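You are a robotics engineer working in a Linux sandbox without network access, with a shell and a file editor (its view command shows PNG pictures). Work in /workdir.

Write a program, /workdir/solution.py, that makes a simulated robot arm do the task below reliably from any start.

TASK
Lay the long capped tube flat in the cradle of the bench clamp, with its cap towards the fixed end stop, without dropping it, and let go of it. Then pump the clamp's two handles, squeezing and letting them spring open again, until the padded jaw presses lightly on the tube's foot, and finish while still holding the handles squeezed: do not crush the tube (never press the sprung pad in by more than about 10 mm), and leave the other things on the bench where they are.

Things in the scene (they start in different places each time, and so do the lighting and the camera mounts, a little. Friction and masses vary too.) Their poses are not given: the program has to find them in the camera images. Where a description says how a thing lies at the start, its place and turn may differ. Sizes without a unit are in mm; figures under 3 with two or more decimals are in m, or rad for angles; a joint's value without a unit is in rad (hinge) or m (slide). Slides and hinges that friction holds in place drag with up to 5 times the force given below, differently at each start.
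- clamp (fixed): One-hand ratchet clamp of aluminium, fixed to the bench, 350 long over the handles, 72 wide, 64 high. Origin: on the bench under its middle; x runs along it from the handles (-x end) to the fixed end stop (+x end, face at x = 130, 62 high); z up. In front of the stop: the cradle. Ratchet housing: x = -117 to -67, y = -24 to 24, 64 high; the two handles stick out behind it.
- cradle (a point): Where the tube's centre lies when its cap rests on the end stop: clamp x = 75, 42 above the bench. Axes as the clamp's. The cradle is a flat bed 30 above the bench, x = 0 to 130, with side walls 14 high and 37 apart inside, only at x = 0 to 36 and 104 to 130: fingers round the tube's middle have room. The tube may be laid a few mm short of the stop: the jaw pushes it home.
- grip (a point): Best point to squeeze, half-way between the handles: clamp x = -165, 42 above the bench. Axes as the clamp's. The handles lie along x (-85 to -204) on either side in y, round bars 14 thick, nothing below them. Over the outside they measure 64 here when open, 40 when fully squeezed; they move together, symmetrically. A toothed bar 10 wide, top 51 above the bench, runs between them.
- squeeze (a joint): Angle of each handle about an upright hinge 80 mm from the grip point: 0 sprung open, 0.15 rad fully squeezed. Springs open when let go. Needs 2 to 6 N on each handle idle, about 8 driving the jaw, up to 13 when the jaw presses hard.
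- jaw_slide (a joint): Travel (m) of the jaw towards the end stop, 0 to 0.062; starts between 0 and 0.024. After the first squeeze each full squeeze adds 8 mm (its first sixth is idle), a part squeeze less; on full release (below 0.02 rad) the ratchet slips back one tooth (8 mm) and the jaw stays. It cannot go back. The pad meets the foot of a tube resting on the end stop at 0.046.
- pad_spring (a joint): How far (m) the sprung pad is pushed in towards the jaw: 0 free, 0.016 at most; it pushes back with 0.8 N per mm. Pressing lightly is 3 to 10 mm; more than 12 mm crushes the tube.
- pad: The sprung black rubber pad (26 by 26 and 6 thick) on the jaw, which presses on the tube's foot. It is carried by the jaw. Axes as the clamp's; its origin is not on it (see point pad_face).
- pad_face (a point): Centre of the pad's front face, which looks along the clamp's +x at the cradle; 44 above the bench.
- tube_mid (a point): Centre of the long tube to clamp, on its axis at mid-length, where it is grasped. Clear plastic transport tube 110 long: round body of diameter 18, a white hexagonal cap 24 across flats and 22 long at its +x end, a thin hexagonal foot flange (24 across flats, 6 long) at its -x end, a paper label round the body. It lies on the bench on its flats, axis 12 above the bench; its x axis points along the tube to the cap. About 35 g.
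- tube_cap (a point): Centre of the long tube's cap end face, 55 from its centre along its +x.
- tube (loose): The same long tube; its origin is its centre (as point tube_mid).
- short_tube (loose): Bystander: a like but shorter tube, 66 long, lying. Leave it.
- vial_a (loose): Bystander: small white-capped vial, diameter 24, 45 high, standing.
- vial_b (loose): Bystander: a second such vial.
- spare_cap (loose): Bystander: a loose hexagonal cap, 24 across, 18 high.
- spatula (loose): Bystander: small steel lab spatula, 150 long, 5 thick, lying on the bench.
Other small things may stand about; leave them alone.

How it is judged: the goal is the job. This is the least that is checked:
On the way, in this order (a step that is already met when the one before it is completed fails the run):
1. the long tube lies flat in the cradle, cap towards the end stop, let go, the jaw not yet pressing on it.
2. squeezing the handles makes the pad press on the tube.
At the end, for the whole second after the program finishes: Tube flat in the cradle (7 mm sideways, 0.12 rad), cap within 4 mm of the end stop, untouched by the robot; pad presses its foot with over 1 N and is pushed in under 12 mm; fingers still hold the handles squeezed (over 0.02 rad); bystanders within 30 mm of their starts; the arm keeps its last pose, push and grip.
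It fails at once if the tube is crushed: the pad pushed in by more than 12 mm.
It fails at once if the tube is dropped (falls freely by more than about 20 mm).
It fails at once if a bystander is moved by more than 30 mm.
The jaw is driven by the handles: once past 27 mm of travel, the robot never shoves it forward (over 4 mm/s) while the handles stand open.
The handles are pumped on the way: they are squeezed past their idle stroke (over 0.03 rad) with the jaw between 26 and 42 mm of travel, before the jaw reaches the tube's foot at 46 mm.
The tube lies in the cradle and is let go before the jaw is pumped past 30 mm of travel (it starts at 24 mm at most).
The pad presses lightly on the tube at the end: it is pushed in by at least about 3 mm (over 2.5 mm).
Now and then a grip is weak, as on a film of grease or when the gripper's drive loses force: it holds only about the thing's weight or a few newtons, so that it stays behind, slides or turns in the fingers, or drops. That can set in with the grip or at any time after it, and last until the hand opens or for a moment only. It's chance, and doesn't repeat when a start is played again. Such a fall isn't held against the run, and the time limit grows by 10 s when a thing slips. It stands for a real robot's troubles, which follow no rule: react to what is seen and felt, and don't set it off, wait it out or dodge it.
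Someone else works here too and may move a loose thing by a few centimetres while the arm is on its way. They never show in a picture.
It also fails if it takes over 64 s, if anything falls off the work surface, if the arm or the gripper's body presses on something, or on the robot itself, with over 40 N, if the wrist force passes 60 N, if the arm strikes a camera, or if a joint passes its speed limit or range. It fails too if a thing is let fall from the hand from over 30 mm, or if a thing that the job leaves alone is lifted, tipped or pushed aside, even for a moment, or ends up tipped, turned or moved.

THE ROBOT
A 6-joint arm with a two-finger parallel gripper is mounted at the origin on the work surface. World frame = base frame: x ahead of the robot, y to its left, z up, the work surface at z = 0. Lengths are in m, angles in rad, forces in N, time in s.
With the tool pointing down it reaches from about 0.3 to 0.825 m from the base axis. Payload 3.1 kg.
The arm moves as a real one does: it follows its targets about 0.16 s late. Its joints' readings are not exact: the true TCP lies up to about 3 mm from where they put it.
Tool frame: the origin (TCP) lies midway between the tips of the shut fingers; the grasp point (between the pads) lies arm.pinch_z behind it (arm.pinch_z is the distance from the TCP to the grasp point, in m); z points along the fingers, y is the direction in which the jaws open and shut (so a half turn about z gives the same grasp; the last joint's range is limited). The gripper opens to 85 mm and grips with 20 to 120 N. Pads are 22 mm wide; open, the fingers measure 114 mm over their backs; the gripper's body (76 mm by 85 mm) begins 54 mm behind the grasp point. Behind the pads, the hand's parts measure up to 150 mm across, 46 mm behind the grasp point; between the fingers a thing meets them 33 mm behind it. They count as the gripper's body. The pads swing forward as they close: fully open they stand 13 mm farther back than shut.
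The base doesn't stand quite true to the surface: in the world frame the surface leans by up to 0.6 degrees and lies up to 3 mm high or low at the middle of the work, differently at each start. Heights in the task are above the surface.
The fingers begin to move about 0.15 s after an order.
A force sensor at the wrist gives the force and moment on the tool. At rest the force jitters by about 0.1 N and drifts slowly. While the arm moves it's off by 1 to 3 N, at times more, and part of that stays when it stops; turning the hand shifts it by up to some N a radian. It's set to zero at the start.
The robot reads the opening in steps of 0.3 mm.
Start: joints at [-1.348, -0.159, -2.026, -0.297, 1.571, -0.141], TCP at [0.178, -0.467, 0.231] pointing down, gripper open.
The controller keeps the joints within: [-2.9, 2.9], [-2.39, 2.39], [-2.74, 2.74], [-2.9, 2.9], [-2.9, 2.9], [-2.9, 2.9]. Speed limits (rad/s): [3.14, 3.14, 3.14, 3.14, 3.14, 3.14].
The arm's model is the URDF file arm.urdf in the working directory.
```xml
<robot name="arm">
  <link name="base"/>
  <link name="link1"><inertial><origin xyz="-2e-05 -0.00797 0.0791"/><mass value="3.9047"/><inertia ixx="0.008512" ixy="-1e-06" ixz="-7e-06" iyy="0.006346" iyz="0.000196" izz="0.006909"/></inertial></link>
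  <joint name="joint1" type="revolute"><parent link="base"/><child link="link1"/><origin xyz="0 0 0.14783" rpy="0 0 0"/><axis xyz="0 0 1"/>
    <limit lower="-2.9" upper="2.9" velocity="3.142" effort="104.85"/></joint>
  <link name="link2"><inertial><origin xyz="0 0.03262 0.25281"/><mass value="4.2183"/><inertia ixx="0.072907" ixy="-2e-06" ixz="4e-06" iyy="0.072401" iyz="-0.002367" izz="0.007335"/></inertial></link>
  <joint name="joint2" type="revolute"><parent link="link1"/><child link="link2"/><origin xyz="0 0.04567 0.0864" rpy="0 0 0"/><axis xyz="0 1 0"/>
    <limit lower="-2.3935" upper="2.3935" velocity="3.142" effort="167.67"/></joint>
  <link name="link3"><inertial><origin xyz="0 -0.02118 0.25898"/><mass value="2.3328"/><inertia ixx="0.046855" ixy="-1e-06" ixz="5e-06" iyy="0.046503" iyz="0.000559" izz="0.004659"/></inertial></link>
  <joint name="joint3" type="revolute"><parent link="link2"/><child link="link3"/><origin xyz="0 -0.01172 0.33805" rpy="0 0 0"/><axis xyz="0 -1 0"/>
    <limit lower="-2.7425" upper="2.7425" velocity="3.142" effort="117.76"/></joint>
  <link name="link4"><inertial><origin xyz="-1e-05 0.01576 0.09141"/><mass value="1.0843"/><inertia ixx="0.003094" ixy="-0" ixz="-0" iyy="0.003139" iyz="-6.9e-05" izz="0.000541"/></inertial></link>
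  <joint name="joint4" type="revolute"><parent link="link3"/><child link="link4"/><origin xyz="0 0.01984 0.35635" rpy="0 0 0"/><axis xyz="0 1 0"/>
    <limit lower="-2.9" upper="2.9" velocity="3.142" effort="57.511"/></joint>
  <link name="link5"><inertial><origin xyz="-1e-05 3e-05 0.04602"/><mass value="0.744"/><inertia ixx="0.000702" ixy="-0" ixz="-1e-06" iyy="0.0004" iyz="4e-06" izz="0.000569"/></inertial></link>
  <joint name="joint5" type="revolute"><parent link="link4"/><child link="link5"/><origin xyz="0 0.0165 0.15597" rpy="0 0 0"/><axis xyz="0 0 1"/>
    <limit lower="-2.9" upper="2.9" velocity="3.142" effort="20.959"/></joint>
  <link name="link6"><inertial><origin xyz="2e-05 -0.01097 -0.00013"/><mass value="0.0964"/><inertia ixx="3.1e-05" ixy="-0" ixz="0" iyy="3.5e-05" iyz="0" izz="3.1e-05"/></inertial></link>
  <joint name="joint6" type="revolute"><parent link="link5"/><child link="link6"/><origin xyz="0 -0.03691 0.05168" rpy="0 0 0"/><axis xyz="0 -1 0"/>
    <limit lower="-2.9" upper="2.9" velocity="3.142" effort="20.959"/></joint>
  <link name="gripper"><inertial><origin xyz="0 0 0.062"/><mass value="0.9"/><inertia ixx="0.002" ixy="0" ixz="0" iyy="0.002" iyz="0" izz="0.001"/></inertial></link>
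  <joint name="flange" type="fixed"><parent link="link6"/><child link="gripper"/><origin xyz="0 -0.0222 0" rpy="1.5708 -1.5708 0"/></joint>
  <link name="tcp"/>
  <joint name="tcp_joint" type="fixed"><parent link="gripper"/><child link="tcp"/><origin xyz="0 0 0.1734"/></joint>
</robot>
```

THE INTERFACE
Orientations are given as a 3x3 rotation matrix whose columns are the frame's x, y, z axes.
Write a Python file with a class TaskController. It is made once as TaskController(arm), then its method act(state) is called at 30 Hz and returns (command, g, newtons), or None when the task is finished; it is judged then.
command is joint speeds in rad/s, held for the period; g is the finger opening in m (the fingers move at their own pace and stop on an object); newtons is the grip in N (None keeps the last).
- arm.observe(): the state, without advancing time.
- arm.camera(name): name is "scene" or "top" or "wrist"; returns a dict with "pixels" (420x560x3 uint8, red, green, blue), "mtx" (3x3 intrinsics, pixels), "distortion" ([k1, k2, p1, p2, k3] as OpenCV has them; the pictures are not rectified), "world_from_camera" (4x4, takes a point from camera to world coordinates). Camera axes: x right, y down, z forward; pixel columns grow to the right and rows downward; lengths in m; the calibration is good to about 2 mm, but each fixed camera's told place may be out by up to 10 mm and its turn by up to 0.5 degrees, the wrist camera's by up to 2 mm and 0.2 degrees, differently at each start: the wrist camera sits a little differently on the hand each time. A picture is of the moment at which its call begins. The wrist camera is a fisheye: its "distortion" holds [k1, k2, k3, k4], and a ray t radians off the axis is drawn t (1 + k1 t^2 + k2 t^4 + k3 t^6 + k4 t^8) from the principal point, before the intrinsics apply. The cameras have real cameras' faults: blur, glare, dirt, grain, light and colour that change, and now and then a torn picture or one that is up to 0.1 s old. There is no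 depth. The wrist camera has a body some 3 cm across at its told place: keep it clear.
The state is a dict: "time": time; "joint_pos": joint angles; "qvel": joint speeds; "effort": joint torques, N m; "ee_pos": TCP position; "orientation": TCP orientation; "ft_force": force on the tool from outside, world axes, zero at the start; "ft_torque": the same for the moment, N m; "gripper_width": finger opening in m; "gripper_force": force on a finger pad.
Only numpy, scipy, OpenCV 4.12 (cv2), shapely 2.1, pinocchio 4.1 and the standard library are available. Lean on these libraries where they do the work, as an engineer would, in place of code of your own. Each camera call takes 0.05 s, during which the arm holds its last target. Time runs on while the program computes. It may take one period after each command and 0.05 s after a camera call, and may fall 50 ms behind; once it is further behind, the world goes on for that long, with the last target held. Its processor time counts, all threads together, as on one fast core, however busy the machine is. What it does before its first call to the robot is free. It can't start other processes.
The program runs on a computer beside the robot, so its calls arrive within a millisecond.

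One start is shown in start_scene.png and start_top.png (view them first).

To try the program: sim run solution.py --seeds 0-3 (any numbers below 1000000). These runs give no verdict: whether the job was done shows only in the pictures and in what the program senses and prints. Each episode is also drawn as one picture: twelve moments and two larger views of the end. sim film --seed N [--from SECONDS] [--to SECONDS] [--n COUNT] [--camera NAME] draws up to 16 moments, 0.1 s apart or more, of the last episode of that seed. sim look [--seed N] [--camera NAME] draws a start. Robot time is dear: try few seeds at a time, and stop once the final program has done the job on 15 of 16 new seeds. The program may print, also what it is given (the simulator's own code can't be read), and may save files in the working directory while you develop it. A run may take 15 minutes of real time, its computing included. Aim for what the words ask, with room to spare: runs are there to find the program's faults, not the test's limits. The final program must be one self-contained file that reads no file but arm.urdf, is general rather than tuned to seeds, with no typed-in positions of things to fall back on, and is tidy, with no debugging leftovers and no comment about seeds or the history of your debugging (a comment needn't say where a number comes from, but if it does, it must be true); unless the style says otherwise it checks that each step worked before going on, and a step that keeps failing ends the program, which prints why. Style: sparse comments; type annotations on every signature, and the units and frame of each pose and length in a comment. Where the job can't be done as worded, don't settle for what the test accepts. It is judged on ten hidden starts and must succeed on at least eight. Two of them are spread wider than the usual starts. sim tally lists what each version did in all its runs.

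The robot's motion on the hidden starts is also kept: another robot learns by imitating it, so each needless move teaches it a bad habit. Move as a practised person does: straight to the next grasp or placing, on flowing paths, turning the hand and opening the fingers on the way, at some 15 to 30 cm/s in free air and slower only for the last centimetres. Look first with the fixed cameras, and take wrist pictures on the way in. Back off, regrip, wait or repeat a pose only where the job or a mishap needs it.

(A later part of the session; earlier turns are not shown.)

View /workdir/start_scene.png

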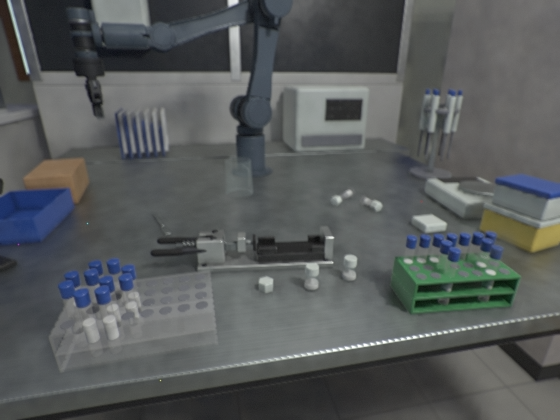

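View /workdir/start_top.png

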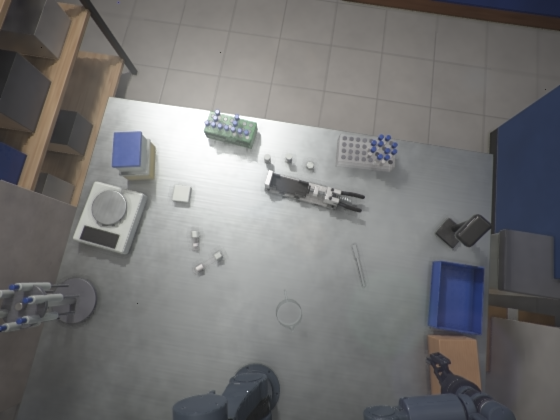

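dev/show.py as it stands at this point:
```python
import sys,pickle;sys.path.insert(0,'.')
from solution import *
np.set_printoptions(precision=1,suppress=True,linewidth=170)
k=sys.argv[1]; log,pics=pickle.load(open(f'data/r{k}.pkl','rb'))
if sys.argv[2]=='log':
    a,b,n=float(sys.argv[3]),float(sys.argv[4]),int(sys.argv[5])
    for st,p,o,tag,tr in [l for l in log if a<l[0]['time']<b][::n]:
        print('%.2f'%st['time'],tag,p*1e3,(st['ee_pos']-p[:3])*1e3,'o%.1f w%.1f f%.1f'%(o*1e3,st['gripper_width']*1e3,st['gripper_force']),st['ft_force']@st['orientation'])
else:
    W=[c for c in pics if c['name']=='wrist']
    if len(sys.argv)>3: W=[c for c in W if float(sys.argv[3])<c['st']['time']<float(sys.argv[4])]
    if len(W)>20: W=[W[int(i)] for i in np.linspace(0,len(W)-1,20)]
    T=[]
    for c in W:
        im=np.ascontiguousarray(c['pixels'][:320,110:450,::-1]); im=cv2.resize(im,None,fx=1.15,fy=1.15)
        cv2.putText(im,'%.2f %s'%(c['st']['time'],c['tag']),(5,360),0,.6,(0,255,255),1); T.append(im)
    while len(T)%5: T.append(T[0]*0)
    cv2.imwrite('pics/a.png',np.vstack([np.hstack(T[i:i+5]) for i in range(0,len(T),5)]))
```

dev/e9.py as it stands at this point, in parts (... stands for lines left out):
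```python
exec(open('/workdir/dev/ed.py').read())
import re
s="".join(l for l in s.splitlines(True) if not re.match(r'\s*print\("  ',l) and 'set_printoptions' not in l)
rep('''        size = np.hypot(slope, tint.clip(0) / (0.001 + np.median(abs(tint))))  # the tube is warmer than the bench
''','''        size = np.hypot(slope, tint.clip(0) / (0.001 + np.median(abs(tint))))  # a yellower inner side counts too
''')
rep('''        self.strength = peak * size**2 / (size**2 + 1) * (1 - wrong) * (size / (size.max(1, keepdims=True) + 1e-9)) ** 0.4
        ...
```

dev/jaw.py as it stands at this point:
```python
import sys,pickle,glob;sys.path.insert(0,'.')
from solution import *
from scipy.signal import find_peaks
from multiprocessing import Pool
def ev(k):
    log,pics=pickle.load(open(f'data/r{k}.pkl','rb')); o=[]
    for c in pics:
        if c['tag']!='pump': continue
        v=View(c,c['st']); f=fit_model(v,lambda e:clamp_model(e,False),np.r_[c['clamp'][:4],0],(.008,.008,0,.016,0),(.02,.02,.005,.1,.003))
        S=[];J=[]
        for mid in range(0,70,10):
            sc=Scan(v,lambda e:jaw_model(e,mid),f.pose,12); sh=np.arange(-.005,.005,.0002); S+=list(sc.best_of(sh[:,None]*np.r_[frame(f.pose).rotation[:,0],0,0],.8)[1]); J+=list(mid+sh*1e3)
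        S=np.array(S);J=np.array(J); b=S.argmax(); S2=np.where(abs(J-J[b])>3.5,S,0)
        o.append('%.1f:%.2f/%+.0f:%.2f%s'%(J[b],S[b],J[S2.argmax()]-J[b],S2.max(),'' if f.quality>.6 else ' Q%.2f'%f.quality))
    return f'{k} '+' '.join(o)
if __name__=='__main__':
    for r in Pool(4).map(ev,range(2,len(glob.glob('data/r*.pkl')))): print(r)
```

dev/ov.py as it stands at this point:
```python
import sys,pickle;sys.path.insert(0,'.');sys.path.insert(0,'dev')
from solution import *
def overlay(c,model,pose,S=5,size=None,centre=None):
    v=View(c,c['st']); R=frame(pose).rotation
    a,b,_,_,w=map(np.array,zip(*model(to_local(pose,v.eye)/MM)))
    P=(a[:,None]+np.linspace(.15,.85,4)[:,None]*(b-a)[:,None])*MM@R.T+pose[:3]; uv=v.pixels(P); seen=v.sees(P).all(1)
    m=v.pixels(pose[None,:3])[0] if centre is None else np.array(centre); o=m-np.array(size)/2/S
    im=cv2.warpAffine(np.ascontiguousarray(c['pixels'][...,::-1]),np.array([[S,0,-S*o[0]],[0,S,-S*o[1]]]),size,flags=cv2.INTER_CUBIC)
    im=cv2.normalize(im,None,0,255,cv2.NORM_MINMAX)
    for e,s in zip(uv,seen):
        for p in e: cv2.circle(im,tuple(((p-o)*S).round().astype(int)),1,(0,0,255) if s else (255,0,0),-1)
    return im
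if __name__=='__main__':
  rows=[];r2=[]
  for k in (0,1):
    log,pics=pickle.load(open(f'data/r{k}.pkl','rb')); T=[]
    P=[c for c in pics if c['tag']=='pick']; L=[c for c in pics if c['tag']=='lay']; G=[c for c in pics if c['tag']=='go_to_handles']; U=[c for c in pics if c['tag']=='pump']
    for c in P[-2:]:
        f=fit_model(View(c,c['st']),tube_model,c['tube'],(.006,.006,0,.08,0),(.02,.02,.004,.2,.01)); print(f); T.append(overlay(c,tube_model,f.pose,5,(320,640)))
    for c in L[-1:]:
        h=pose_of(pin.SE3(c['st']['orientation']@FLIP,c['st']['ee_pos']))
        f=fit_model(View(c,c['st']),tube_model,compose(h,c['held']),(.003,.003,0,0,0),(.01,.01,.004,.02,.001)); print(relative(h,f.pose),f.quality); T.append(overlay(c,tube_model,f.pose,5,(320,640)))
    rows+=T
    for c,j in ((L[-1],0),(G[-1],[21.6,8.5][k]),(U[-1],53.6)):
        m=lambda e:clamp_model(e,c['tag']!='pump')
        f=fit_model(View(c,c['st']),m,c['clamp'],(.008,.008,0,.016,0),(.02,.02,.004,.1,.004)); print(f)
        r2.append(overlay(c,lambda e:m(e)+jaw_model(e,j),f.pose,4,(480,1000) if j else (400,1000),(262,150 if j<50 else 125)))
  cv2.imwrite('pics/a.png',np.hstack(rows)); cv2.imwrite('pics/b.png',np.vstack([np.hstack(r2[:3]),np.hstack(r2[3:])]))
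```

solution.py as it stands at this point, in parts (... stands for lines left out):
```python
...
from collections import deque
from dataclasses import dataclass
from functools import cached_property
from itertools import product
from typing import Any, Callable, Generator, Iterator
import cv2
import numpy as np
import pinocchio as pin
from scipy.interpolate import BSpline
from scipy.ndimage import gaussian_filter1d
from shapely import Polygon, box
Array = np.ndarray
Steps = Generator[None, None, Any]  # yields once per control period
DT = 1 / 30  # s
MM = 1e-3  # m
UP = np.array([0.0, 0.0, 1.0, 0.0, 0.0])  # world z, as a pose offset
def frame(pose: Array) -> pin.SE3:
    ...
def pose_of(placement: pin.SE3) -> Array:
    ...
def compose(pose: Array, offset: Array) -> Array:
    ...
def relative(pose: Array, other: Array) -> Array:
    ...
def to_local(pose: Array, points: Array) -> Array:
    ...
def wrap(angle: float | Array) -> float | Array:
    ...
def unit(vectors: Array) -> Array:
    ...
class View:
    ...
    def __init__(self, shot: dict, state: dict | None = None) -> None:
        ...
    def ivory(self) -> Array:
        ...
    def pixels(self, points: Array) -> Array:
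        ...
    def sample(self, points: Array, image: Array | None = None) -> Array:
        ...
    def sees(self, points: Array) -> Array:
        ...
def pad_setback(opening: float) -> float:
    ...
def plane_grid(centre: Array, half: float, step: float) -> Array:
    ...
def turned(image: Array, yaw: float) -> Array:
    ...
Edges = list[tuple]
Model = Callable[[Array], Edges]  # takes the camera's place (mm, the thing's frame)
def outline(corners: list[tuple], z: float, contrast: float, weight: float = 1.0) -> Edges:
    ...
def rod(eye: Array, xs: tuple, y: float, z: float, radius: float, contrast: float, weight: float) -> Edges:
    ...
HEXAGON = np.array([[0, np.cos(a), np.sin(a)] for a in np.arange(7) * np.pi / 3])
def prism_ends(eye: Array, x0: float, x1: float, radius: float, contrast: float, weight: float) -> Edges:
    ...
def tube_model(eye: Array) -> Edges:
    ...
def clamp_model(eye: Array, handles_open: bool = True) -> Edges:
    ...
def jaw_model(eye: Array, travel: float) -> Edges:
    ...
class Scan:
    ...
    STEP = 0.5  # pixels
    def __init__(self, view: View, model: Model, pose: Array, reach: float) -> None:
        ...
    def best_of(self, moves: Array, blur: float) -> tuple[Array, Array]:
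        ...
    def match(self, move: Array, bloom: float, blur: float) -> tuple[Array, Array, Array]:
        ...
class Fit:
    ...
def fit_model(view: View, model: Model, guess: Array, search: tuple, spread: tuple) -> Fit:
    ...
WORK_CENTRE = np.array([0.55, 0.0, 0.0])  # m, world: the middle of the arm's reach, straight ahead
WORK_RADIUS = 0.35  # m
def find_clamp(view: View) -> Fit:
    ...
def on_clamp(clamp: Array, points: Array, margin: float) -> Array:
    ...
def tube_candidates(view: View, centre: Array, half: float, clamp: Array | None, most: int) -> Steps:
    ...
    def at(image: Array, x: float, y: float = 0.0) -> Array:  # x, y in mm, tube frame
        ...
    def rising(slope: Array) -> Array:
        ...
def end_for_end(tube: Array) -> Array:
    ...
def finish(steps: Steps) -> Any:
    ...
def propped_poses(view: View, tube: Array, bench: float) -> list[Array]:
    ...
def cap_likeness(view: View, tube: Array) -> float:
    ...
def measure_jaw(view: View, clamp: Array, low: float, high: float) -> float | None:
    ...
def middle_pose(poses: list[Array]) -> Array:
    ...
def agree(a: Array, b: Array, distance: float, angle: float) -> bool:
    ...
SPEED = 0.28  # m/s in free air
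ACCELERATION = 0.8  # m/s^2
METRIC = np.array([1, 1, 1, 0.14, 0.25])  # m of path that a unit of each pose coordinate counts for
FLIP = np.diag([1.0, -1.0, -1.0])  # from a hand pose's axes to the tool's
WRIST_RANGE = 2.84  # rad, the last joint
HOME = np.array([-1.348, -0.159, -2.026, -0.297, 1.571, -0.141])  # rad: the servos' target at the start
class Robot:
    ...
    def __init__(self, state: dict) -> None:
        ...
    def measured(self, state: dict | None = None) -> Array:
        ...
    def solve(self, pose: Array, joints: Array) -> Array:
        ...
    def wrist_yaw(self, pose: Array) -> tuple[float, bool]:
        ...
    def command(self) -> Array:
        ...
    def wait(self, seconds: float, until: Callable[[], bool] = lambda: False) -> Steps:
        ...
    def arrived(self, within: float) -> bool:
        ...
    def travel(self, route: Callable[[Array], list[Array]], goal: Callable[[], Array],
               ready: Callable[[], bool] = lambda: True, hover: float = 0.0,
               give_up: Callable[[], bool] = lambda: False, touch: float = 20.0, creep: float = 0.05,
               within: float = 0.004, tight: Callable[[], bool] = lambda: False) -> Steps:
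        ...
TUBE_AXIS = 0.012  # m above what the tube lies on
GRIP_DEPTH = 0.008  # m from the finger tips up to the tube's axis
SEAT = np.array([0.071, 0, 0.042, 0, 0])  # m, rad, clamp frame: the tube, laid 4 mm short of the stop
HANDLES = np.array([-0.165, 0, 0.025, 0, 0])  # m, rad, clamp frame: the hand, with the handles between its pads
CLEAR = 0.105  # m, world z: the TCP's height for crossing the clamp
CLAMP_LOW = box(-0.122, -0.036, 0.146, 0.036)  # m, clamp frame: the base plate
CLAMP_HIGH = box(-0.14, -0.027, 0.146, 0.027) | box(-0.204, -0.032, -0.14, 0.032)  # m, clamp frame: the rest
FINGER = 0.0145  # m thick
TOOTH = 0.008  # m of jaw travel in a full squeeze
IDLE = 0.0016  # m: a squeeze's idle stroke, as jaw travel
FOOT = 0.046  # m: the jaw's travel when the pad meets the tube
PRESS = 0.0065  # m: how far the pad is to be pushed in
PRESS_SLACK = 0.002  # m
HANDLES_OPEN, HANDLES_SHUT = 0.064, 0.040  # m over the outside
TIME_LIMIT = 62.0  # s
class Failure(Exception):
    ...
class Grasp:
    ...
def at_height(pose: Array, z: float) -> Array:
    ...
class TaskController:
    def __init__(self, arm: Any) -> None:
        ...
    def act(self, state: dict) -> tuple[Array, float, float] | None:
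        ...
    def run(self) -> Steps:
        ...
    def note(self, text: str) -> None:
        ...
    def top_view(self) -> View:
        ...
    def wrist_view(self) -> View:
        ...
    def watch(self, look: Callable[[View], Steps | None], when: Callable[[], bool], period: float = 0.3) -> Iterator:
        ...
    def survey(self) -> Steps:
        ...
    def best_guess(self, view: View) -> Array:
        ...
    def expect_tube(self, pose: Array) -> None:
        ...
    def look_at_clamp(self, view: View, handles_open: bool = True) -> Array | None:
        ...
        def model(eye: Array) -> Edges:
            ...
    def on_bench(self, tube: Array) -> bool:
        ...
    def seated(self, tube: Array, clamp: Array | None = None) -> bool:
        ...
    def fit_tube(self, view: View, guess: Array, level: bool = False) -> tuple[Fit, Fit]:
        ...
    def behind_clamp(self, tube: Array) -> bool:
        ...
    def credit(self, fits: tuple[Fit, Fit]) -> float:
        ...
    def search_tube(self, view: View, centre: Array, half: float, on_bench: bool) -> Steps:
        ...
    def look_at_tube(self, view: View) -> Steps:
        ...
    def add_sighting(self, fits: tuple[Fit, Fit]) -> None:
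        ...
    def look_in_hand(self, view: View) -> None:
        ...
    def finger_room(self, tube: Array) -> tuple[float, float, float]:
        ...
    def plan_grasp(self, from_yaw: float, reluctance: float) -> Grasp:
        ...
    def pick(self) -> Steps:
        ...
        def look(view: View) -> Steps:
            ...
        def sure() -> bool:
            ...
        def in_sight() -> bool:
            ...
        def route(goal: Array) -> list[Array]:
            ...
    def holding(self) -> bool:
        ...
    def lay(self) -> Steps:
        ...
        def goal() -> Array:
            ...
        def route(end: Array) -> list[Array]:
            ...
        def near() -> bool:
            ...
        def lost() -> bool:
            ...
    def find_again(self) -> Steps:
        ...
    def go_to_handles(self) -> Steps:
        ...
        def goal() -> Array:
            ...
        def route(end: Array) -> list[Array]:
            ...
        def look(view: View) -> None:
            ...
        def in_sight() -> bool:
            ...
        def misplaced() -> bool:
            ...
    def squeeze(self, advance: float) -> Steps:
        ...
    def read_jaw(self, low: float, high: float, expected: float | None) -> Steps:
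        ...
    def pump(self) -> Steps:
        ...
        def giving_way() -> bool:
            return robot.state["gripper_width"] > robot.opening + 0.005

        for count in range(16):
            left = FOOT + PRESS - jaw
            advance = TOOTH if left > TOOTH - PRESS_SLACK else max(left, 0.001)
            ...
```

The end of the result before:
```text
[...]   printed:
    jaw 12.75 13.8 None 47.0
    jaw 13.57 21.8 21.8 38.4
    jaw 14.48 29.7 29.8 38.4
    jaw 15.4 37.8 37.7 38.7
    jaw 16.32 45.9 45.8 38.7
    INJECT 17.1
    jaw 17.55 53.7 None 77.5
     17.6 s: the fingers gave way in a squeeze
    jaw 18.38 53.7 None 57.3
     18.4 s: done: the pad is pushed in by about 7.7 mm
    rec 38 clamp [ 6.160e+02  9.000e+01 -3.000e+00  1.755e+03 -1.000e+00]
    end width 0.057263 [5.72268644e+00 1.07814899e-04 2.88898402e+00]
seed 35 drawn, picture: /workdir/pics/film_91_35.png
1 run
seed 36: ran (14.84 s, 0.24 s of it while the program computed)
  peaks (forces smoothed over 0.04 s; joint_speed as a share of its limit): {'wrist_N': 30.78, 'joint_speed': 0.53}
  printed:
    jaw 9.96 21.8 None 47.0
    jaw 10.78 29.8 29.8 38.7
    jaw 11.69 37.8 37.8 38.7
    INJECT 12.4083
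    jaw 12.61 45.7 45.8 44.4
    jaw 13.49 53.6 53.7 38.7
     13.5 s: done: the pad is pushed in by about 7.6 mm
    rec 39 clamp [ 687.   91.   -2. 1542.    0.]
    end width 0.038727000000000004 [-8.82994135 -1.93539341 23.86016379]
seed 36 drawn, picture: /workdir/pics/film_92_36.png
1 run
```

```bash
cd /workdir && python3 - <<'EOF'
import pickle,numpy as np
log,pics=pickle.load(open('data/r38.pkl','rb'))
for st,p,o,tag,tr in log:
    if st['time']>16.4: print(round(st['time'],2),round(o*1e3,1),round(st['gripper_width']*1e3,1),round(st['gripper_force'],1),st['ft_force'].round(1))
EOF
python3 dev/show.py 38 pic 17.5 18.5
```

View /workdir/pics/a.png

```text
16.43 69.0 47.0 0.0 [-2.1  1.2 -2.6]
16.47 69.0 51.6 0.0 [-0.7  0.8 -1.5]
16.5 69.0 56.6 0.0 [0.7 0.9 2. ]
16.53 69.0 61.6 0.0 [0.3 0.9 1.6]
16.57 69.0 66.2 0.0 [-1.2  1.4 -1.4]
16.6 69.0 68.8 0.0 [ 0.3  1.2 -0.6]
16.63 69.0 68.8 0.0 [0.2 0.6 1.2]
16.67 69.0 68.8 0.0 [0.4 0.9 0.6]
16.7 69.0 68.8 0.0 [-0.6  1.2 -0.9]
16.73 69.0 68.8 0.0 [-0.1  1.  -0.1]
16.77 37.0 68.8 0.0 [-0.2  0.7  0.8]
16.8 37.0 68.8 0.0 [0.1 0.7 0.5]
16.83 37.0 68.8 0.0 [ 0.   1.  -0.4]
16.87 37.0 68.8 0.0 [ 0.   0.7 -0.3]
16.9 37.0 68.8 0.0 [0.  0.7 0.2]
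16.93 37.0 67.5 0.0 [0.1 0.8 0. ]
16.97 37.0 63.2 3.6 [ 7.2 -0.7  1.1]
17.0 37.0 58.6 8.2 [3.9 0.2 1.5]
17.03 37.0 53.6 13.3 [-8.5  2.8 13.6]
17.07 37.0 48.7 14.7 [-13.5   4.1  22.1]
17.1 37.0 43.7 16.7 [-15.5  -0.   24.1]
17.13 37.0 38.7 17.7 [-15.    1.4  24.9]
17.17 37.0 38.7 22.9 [-14.9   3.8  25.4]
17.2 37.0 38.7 22.8 [-13.5   2.1  23. ]
17.23 37.0 38.7 22.8 [-13.3   1.4  22.4]
17.27 37.0 40.1 4.8 [-3.3 -0.3  7.3]
17.3 78.0 44.4 0.1 [-0.6  0.7 -1.3]
17.33 78.0 49.3 0.0 [-0.2  1.1 -2.5]
17.37 78.0 54.3 0.0 [-0.9  0.6  0.2]
17.4 78.0 59.2 0.0 [1.5 0.8 2. ]
17.43 78.0 63.9 0.0 [-1.   1.2 -0.2]
17.52 78.0 73.8 0.0 [0.8 0.7 1.1]
17.55 78.0 77.5 0.0 [0.2 0.4 0.3]
17.63 78.0 78.1 0.0 [0.3 0.5 0. ]
17.67 78.0 78.1 0.0 [0.  0.8 0.4]
17.7 78.0 78.1 0.0 [-0.2  0.7 -0.5]
17.73 78.0 78.1 0.0 [-0.   0.8 -0.2]
17.77 57.0 78.1 0.0 [-0.2  0.8 -0.1]
17.8 57.0 78.1 0.0 [0.1 0.9 0. ]
17.83 57.0 78.1 0.0 [-0.1  0.8  0.1]
17.87 57.0 78.1 0.0 [-0.1  0.9  0.1]
17.9 57.0 78.1 0.0 [-0.   0.9  0. ]
17.93 57.0 76.5 0.0 [-0.1  1.1  0.2]
17.97 57.0 72.2 0.0 [0.  0.8 0.2]
18.0 57.0 67.5 0.0 [-0.3  0.9  0. ]
18.03 57.0 62.9 4.1 [10.4 -1.1 -2.1]
18.07 57.0 58.3 8.8 [ 6.4 -0.6  4. ]
18.1 57.0 57.3 10.1 [ 5.8 -0.1  3. ]
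18.13 57.0 57.3 9.5 [ 6.  -0.2  2.8]
18.17 57.0 57.3 9.3 [ 5.6 -0.1  3.2]
18.2 57.0 57.3 9.2 [ 5.7 -0.3  2.9]
18.23 57.0 57.3 9.2 [ 5.5 -0.2  2.9]
18.27 57.0 57.3 9.2 [ 5.6 -0.4  2.9]
18.35 57.0 57.3 9.2 [ 5.7 -0.   2.8]
18.38 57.0 57.3 9.1 [5.7 0.  2.9]
```

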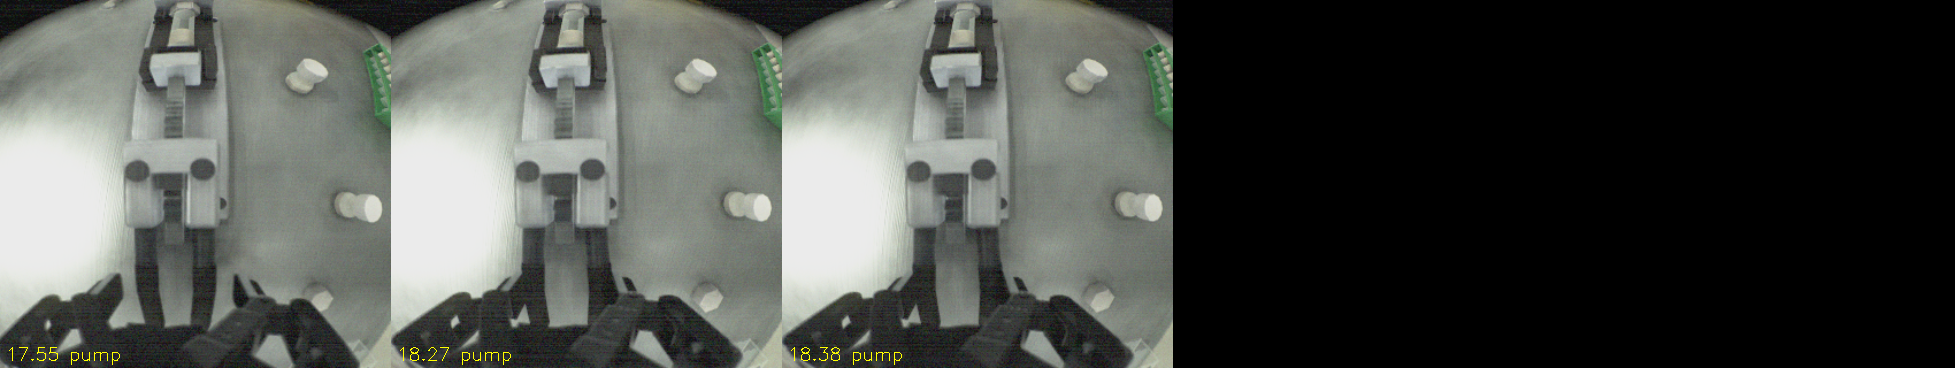

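```bash
cd /workdir && python3 - <<'EOF'
exec(open('/workdir/dev/ed.py').read())
rep("else max(left, 0.001)","else max(left, 0.0015)")
save()
EOF
sim run solution.py --seeds 100-107
```

```text
seed 100: ran (14.42 s, 0.59 s of it while the program computed)
  peaks (forces smoothed over 0.04 s; joint_speed as a share of its limit): {'wrist_N': 27.96, 'joint_speed': 0.4}
  printed:
     13.1 s: done: the pad is pushed in by about 7.6 mm
seed 101: ran (16.58 s, 0.48 s of it while the program computed)
  peaks (forces smoothed over 0.04 s; joint_speed as a share of its limit): {'wrist_N': 27.54, 'joint_speed': 0.3}
  printed:
     15.2 s: done: the pad is pushed in by about 7.8 mm
seed 102: ran (16.01 s, 0.31 s of it while the program computed)
  peaks (forces smoothed over 0.04 s; joint_speed as a share of its limit): {'wrist_N': 35.84, 'joint_speed': 0.61}; upsets: ['tube was moved 26 mm at 2.6 s']
  printed:
     14.7 s: done: the pad is pushed in by about 7.6 mm
seed 103: ran (15.23 s, 0.53 s of it while the program computed)
  peaks (forces smoothed over 0.04 s; joint_speed as a share of its limit): {'wrist_N': 26.9, 'joint_speed': 0.51}; upsets: ['tube was moved 18 mm at 2.3 s']
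  printed:
     13.9 s: done: the pad is pushed in by about 7.5 mm
seed 104: ran (16.23 s, 0.48 s of it while the program computed)
  peaks (forces smoothed over 0.04 s; joint_speed as a share of its limit): {'wrist_N': 30.52, 'joint_speed': 0.56}
  printed:
     14.9 s: done: the pad is pushed in by about 8.0 mm
seed 105: ran (16.41 s, 0.42 s of it while the program computed)
  peaks (forces smoothed over 0.04 s; joint_speed as a share of its limit): {'wrist_N': 31.53, 'joint_speed': 0.53}; upsets: ['tube was moved 29 mm at 2.7 s']
  printed:
     15.1 s: done: the pad is pushed in by about 7.5 mm
seed 106: ran (14.87 s, 0.62 s of it while the program computed)
  peaks (forces smoothed over 0.04 s; joint_speed as a share of its limit): {'wrist_N': 27.83, 'joint_speed': 0.62}
  printed:
     13.5 s: done: the pad is pushed in by about 7.5 mm
seed 107: ran (15.39 s, 0.57 s of it while the program computed)
  peaks (forces smoothed over 0.04 s; joint_speed as a share of its limit): {'wrist_N': 26.88, 'joint_speed': 0.48}
  printed:
     14.0 s: done: the pad is pushed in by about 7.7 mm
seed 100 drawn, picture: /workdir/pics/film_100_100.png
seed 101 drawn, picture: /workdir/pics/film_100_101.png
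seed 102 drawn, picture: /workdir/pics/film_100_102.png
seed 103 drawn, picture: /workdir/pics/film_100_103.png
seed 104 drawn, picture: /workdir/pics/film_100_104.png
seed 105 drawn, picture: /workdir/pics/film_100_105.png
seed 106 drawn, picture: /workdir/pics/film_100_106.png
seed 107 drawn, picture: /workdir/pics/film_100_107.png
8 run
```

View /workdir/pics/film_100_102.png

```bash
cd /workdir && sim run solution.py --seeds 108-115
```

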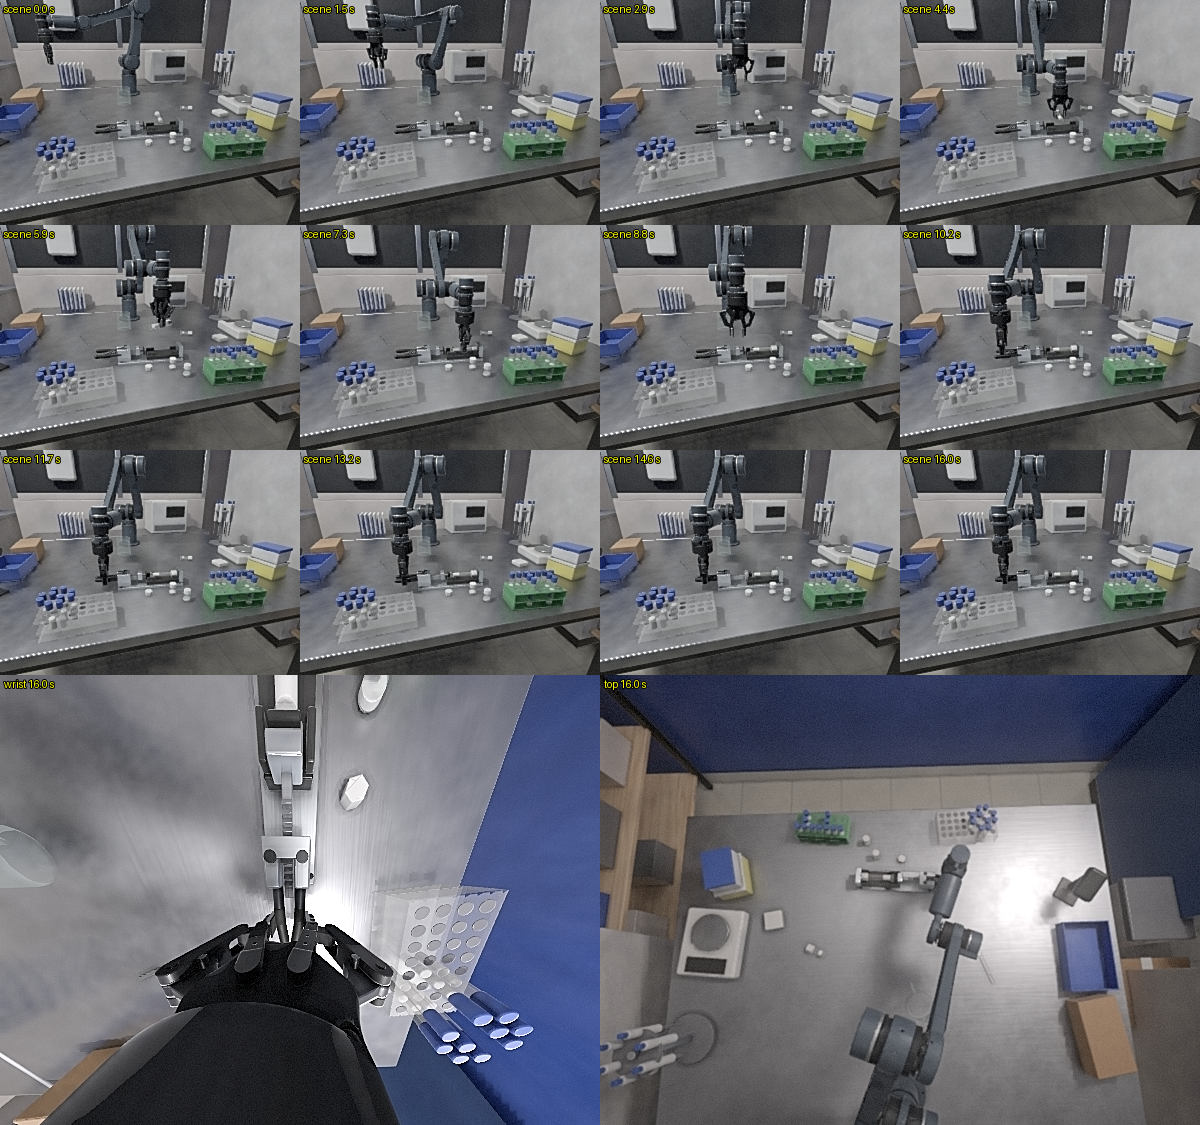

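```text
seed 108: ran (16.27 s, 0.45 s of it while the program computed)
  peaks (forces smoothed over 0.04 s; joint_speed as a share of its limit): {'wrist_N': 27.8, 'joint_speed': 0.54}; upsets: ['tube was moved 27 mm at 2.3 s']
  printed:
     14.9 s: done: the pad is pushed in by about 8.0 mm
seed 109: ran (15.29 s, 0.46 s of it while the program computed)
  peaks (forces smoothed over 0.04 s; joint_speed as a share of its limit): {'wrist_N': 28.45, 'joint_speed': 0.53}
  printed:
     13.9 s: done: the pad is pushed in by about 7.3 mm
seed 110: ran (20.85 s, 0.55 s of it while the program computed)
  peaks (forces smoothed over 0.04 s; joint_speed as a share of its limit): {'wrist_N': 26.16, 'joint_speed': 0.42}
  printed:
      5.4 s: the tube lies against the clamp: drawing it clear
     19.5 s: done: the pad is pushed in by about 7.5 mm
seed 111: ran (13.87 s, 0.48 s of it while the program computed)
  peaks (forces smoothed over 0.04 s; joint_speed as a share of its limit): {'wrist_N': 28.36, 'joint_speed': 0.3}
  printed:
     12.5 s: done: the pad is pushed in by about 7.1 mm
seed 112: ran (17.98 s, 0.45 s of it while the program computed)
  peaks (forces smoothed over 0.04 s; joint_speed as a share of its limit): {'wrist_N': 33.26, 'joint_speed': 0.61}
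  printed:
     16.6 s: done: the pad is pushed in by about 7.5 mm
seed 113: ran (15.54 s, 0.47 s of it while the program computed)
  peaks (forces smoothed over 0.04 s; joint_speed as a share of its limit): {'wrist_N': 28.61, 'joint_speed': 0.59}
  printed:
     14.2 s: done: the pad is pushed in by about 7.9 mm
seed 114: ran (15.82 s, 0.54 s of it while the program computed)
  peaks (forces smoothed over 0.04 s; joint_speed as a share of its limit): {'wrist_N': 26.92, 'joint_speed': 0.59}
  printed:
     14.5 s: done: the pad is pushed in by about 7.5 mm
seed 115: ran (17.97 s, 0.45 s of it while the program computed)
  peaks (forces smoothed over 0.04 s; joint_speed as a share of its limit): {'wrist_N': 28.48, 'joint_speed': 0.62}
  printed:
     16.6 s: done: the pad is pushed in by about 7.7 mm
seed 108 drawn, picture: /workdir/pics/film_108_108.png
seed 109 drawn, picture: /workdir/pics/film_108_109.png
seed 110 drawn, picture: /workdir/pics/film_108_110.png
seed 111 drawn, picture: /workdir/pics/film_108_111.png
seed 112 drawn, picture: /workdir/pics/film_108_112.png
seed 113 drawn, picture: /workdir/pics/film_108_113.png
seed 114 drawn, picture: /workdir/pics/film_108_114.png
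seed 115 drawn, picture: /workdir/pics/film_108_115.png
8 run
```

View /workdir/pics/film_108_110.png

```bash
cd /workdir && sim film --seed 110 --from 3.5 --to 10 --n 12 --camera wrist; sim look --seed 110 --camera top
```

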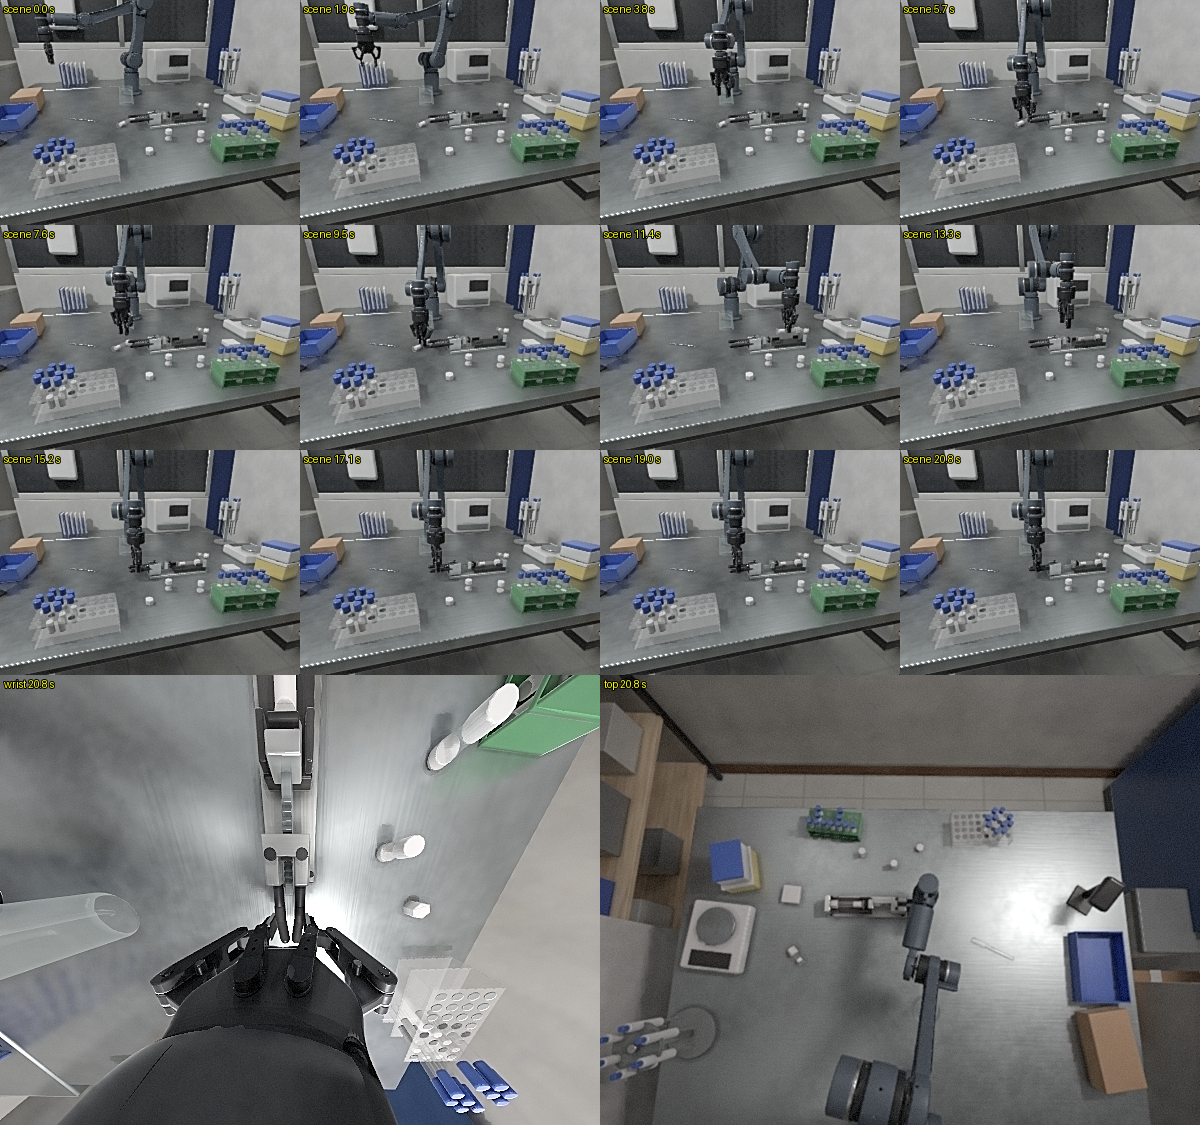

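```text
picture: /workdir/pics/part_2_110.png
picture: /workdir/pics/look_1.png
```

View /workdir/pics/part_2_110.png

View /workdir/pics/look_1.png

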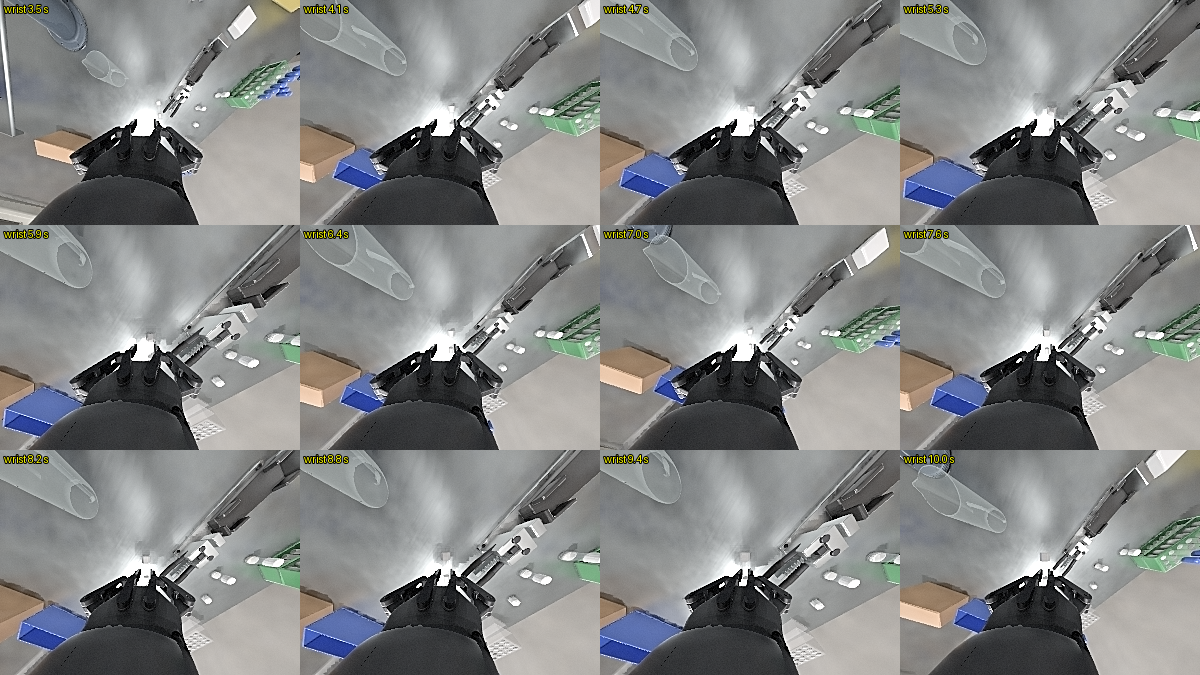

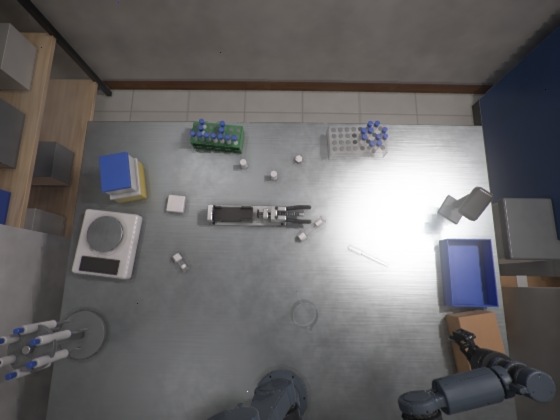

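```bash
cd /workdir && python3 - <<'EOF'
import pickle,numpy as np,cv2,glob
import solution as S
log,pics=pickle.load(open('data/r39.pkl','rb'))
p=[q for q in pics if q['name']=='top'][0]
v=S.View(p)
plan=v.sample(S.plane_grid(np.array([.4,0,0]),.35,.001),v.rgb).clip(0,255).astype(np.uint8)[...,::-1].copy()
for f in glob.glob('data/r*.pkl'):
    lg,_=pickle.load(open(f,'rb'))
    for st,*r in lg[::2]:
        x,y,z=st['ee_pos']; c=(0,0,255) if z<.1 else (0,200,255) if z<.15 else (0,160,0)
        cv2.circle(plan,(int((x-.05)*1e3),int((y+.35)*1e3)),1,c,-1)
cv2.imwrite('pics/a.png',plan)
ims=[]
for s in range(100,116):
    im=cv2.imread(glob.glob(f'pics/film_*_{s}.png')[0])
    a=im[675:960,200:400]; b=cv2.resize(im[815:965,790:990],(380,285))
    t=np.hstack([a,b]); cv2.putText(t,str(s),(5,20),0,.7,(0,255,255),2); ims.append(t)
cv2.imwrite('pics/b.png',np.vstack([np.hstack(ims[i:i+4]) for i in range(0,16,4)]))
EOF
sim tally | tail -12
```

View /workdir/pics/a.png

View /workdir/pics/b.png

```text
version 5, dev/try.py: 4 runs, on seeds 2-5; peak wrist force 33 N, highest fall 2 mm, largest shift of a thing to be left alone 0 mm
version 6, dev/try.py: 6 runs, on seeds 6-11; peak wrist force 53 N, highest fall 0 mm, largest shift of a thing to be left alone 0 mm
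version 7, dev/try.py: 8 runs, on seeds 12-19; peak wrist force 40 N, highest fall 0 mm, largest shift of a thing to be left alone 0 mm
version 8, dev/try.py: 10 runs, on seeds 20-29; peak wrist force 35 N, highest fall 3 mm, largest shift of a thing to be left alone 0 mm
version 9, dev/try_a.py: 3 runs, on seeds 30-32; peak wrist force 34 N, highest fall 53 mm, largest shift of a thing to be left alone 0 mm
version 10, dev/try_b.py: 2 runs, on seeds 33-34; peak wrist force 60 N, highest fall 78 mm, largest shift of a thing to be left alone 0 mm
version 11, dev/try_f.py: 1 runs, on seeds 33; peak wrist force 29 N, highest fall 88 mm, largest shift of a thing to be left alone 0 mm
version 12, dev/try_f.py: 2 runs, on seeds 31-32; peak wrist force 36 N, highest fall 53 mm, largest shift of a thing to be left alone 0 mm
version 13, dev/try_f.py: 1 runs, on seeds 31; peak wrist force 27 N, highest fall 45 mm, largest shift of a thing to be left alone 0 mm
version 14, dev/try_g.py: 1 runs, on seeds 35; peak wrist force 28 N, highest fall 0 mm, largest shift of a thing to be left alone 0 mm
version 15, dev/try_g.py: 1 runs, on seeds 36; peak wrist force 31 N, highest fall 0 mm, largest shift of a thing to be left alone 0 mm
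version 16, solution.py as it stands: 16 runs, on seeds 100-115; peak wrist force 36 N, highest fall 1 mm, largest shift of a thing to be left alone 0 mm
```

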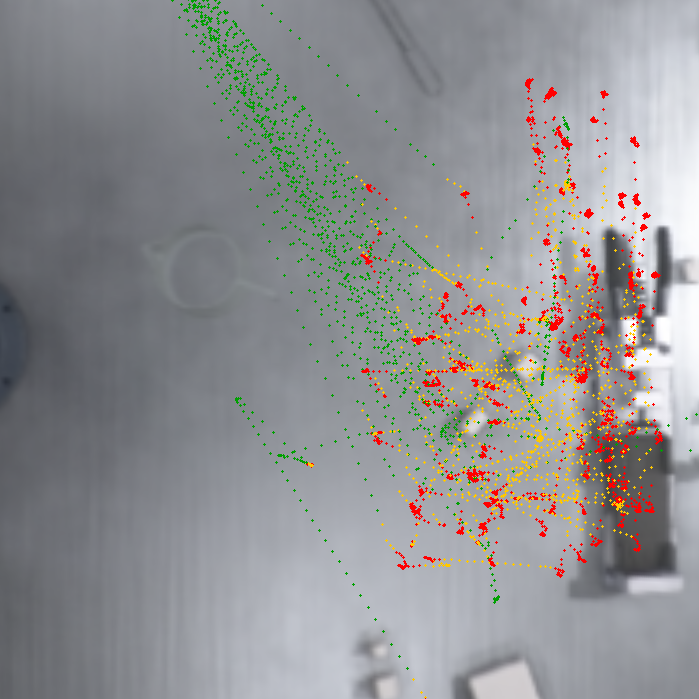

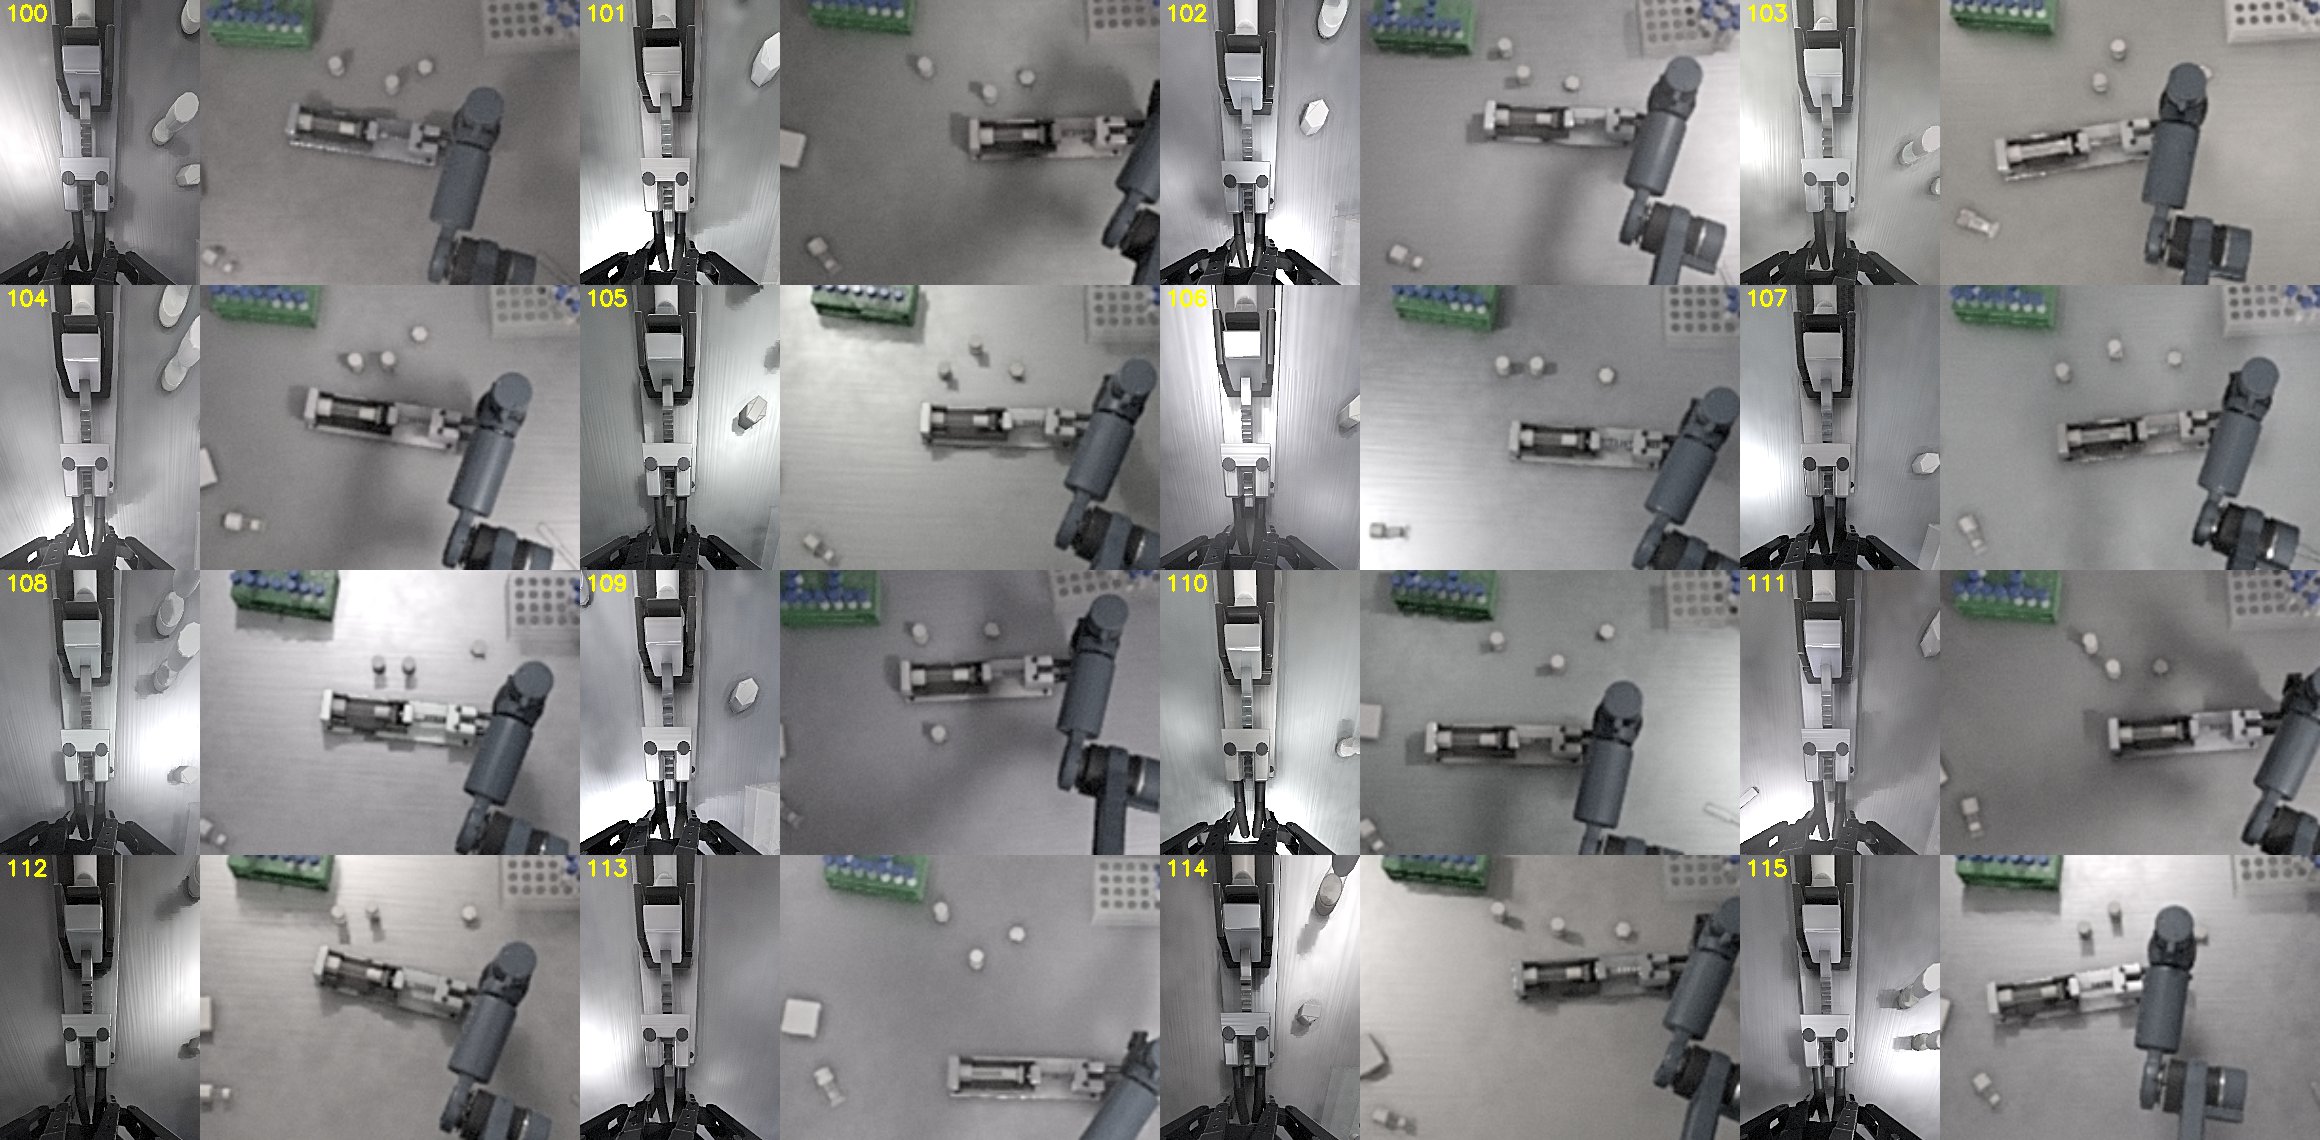

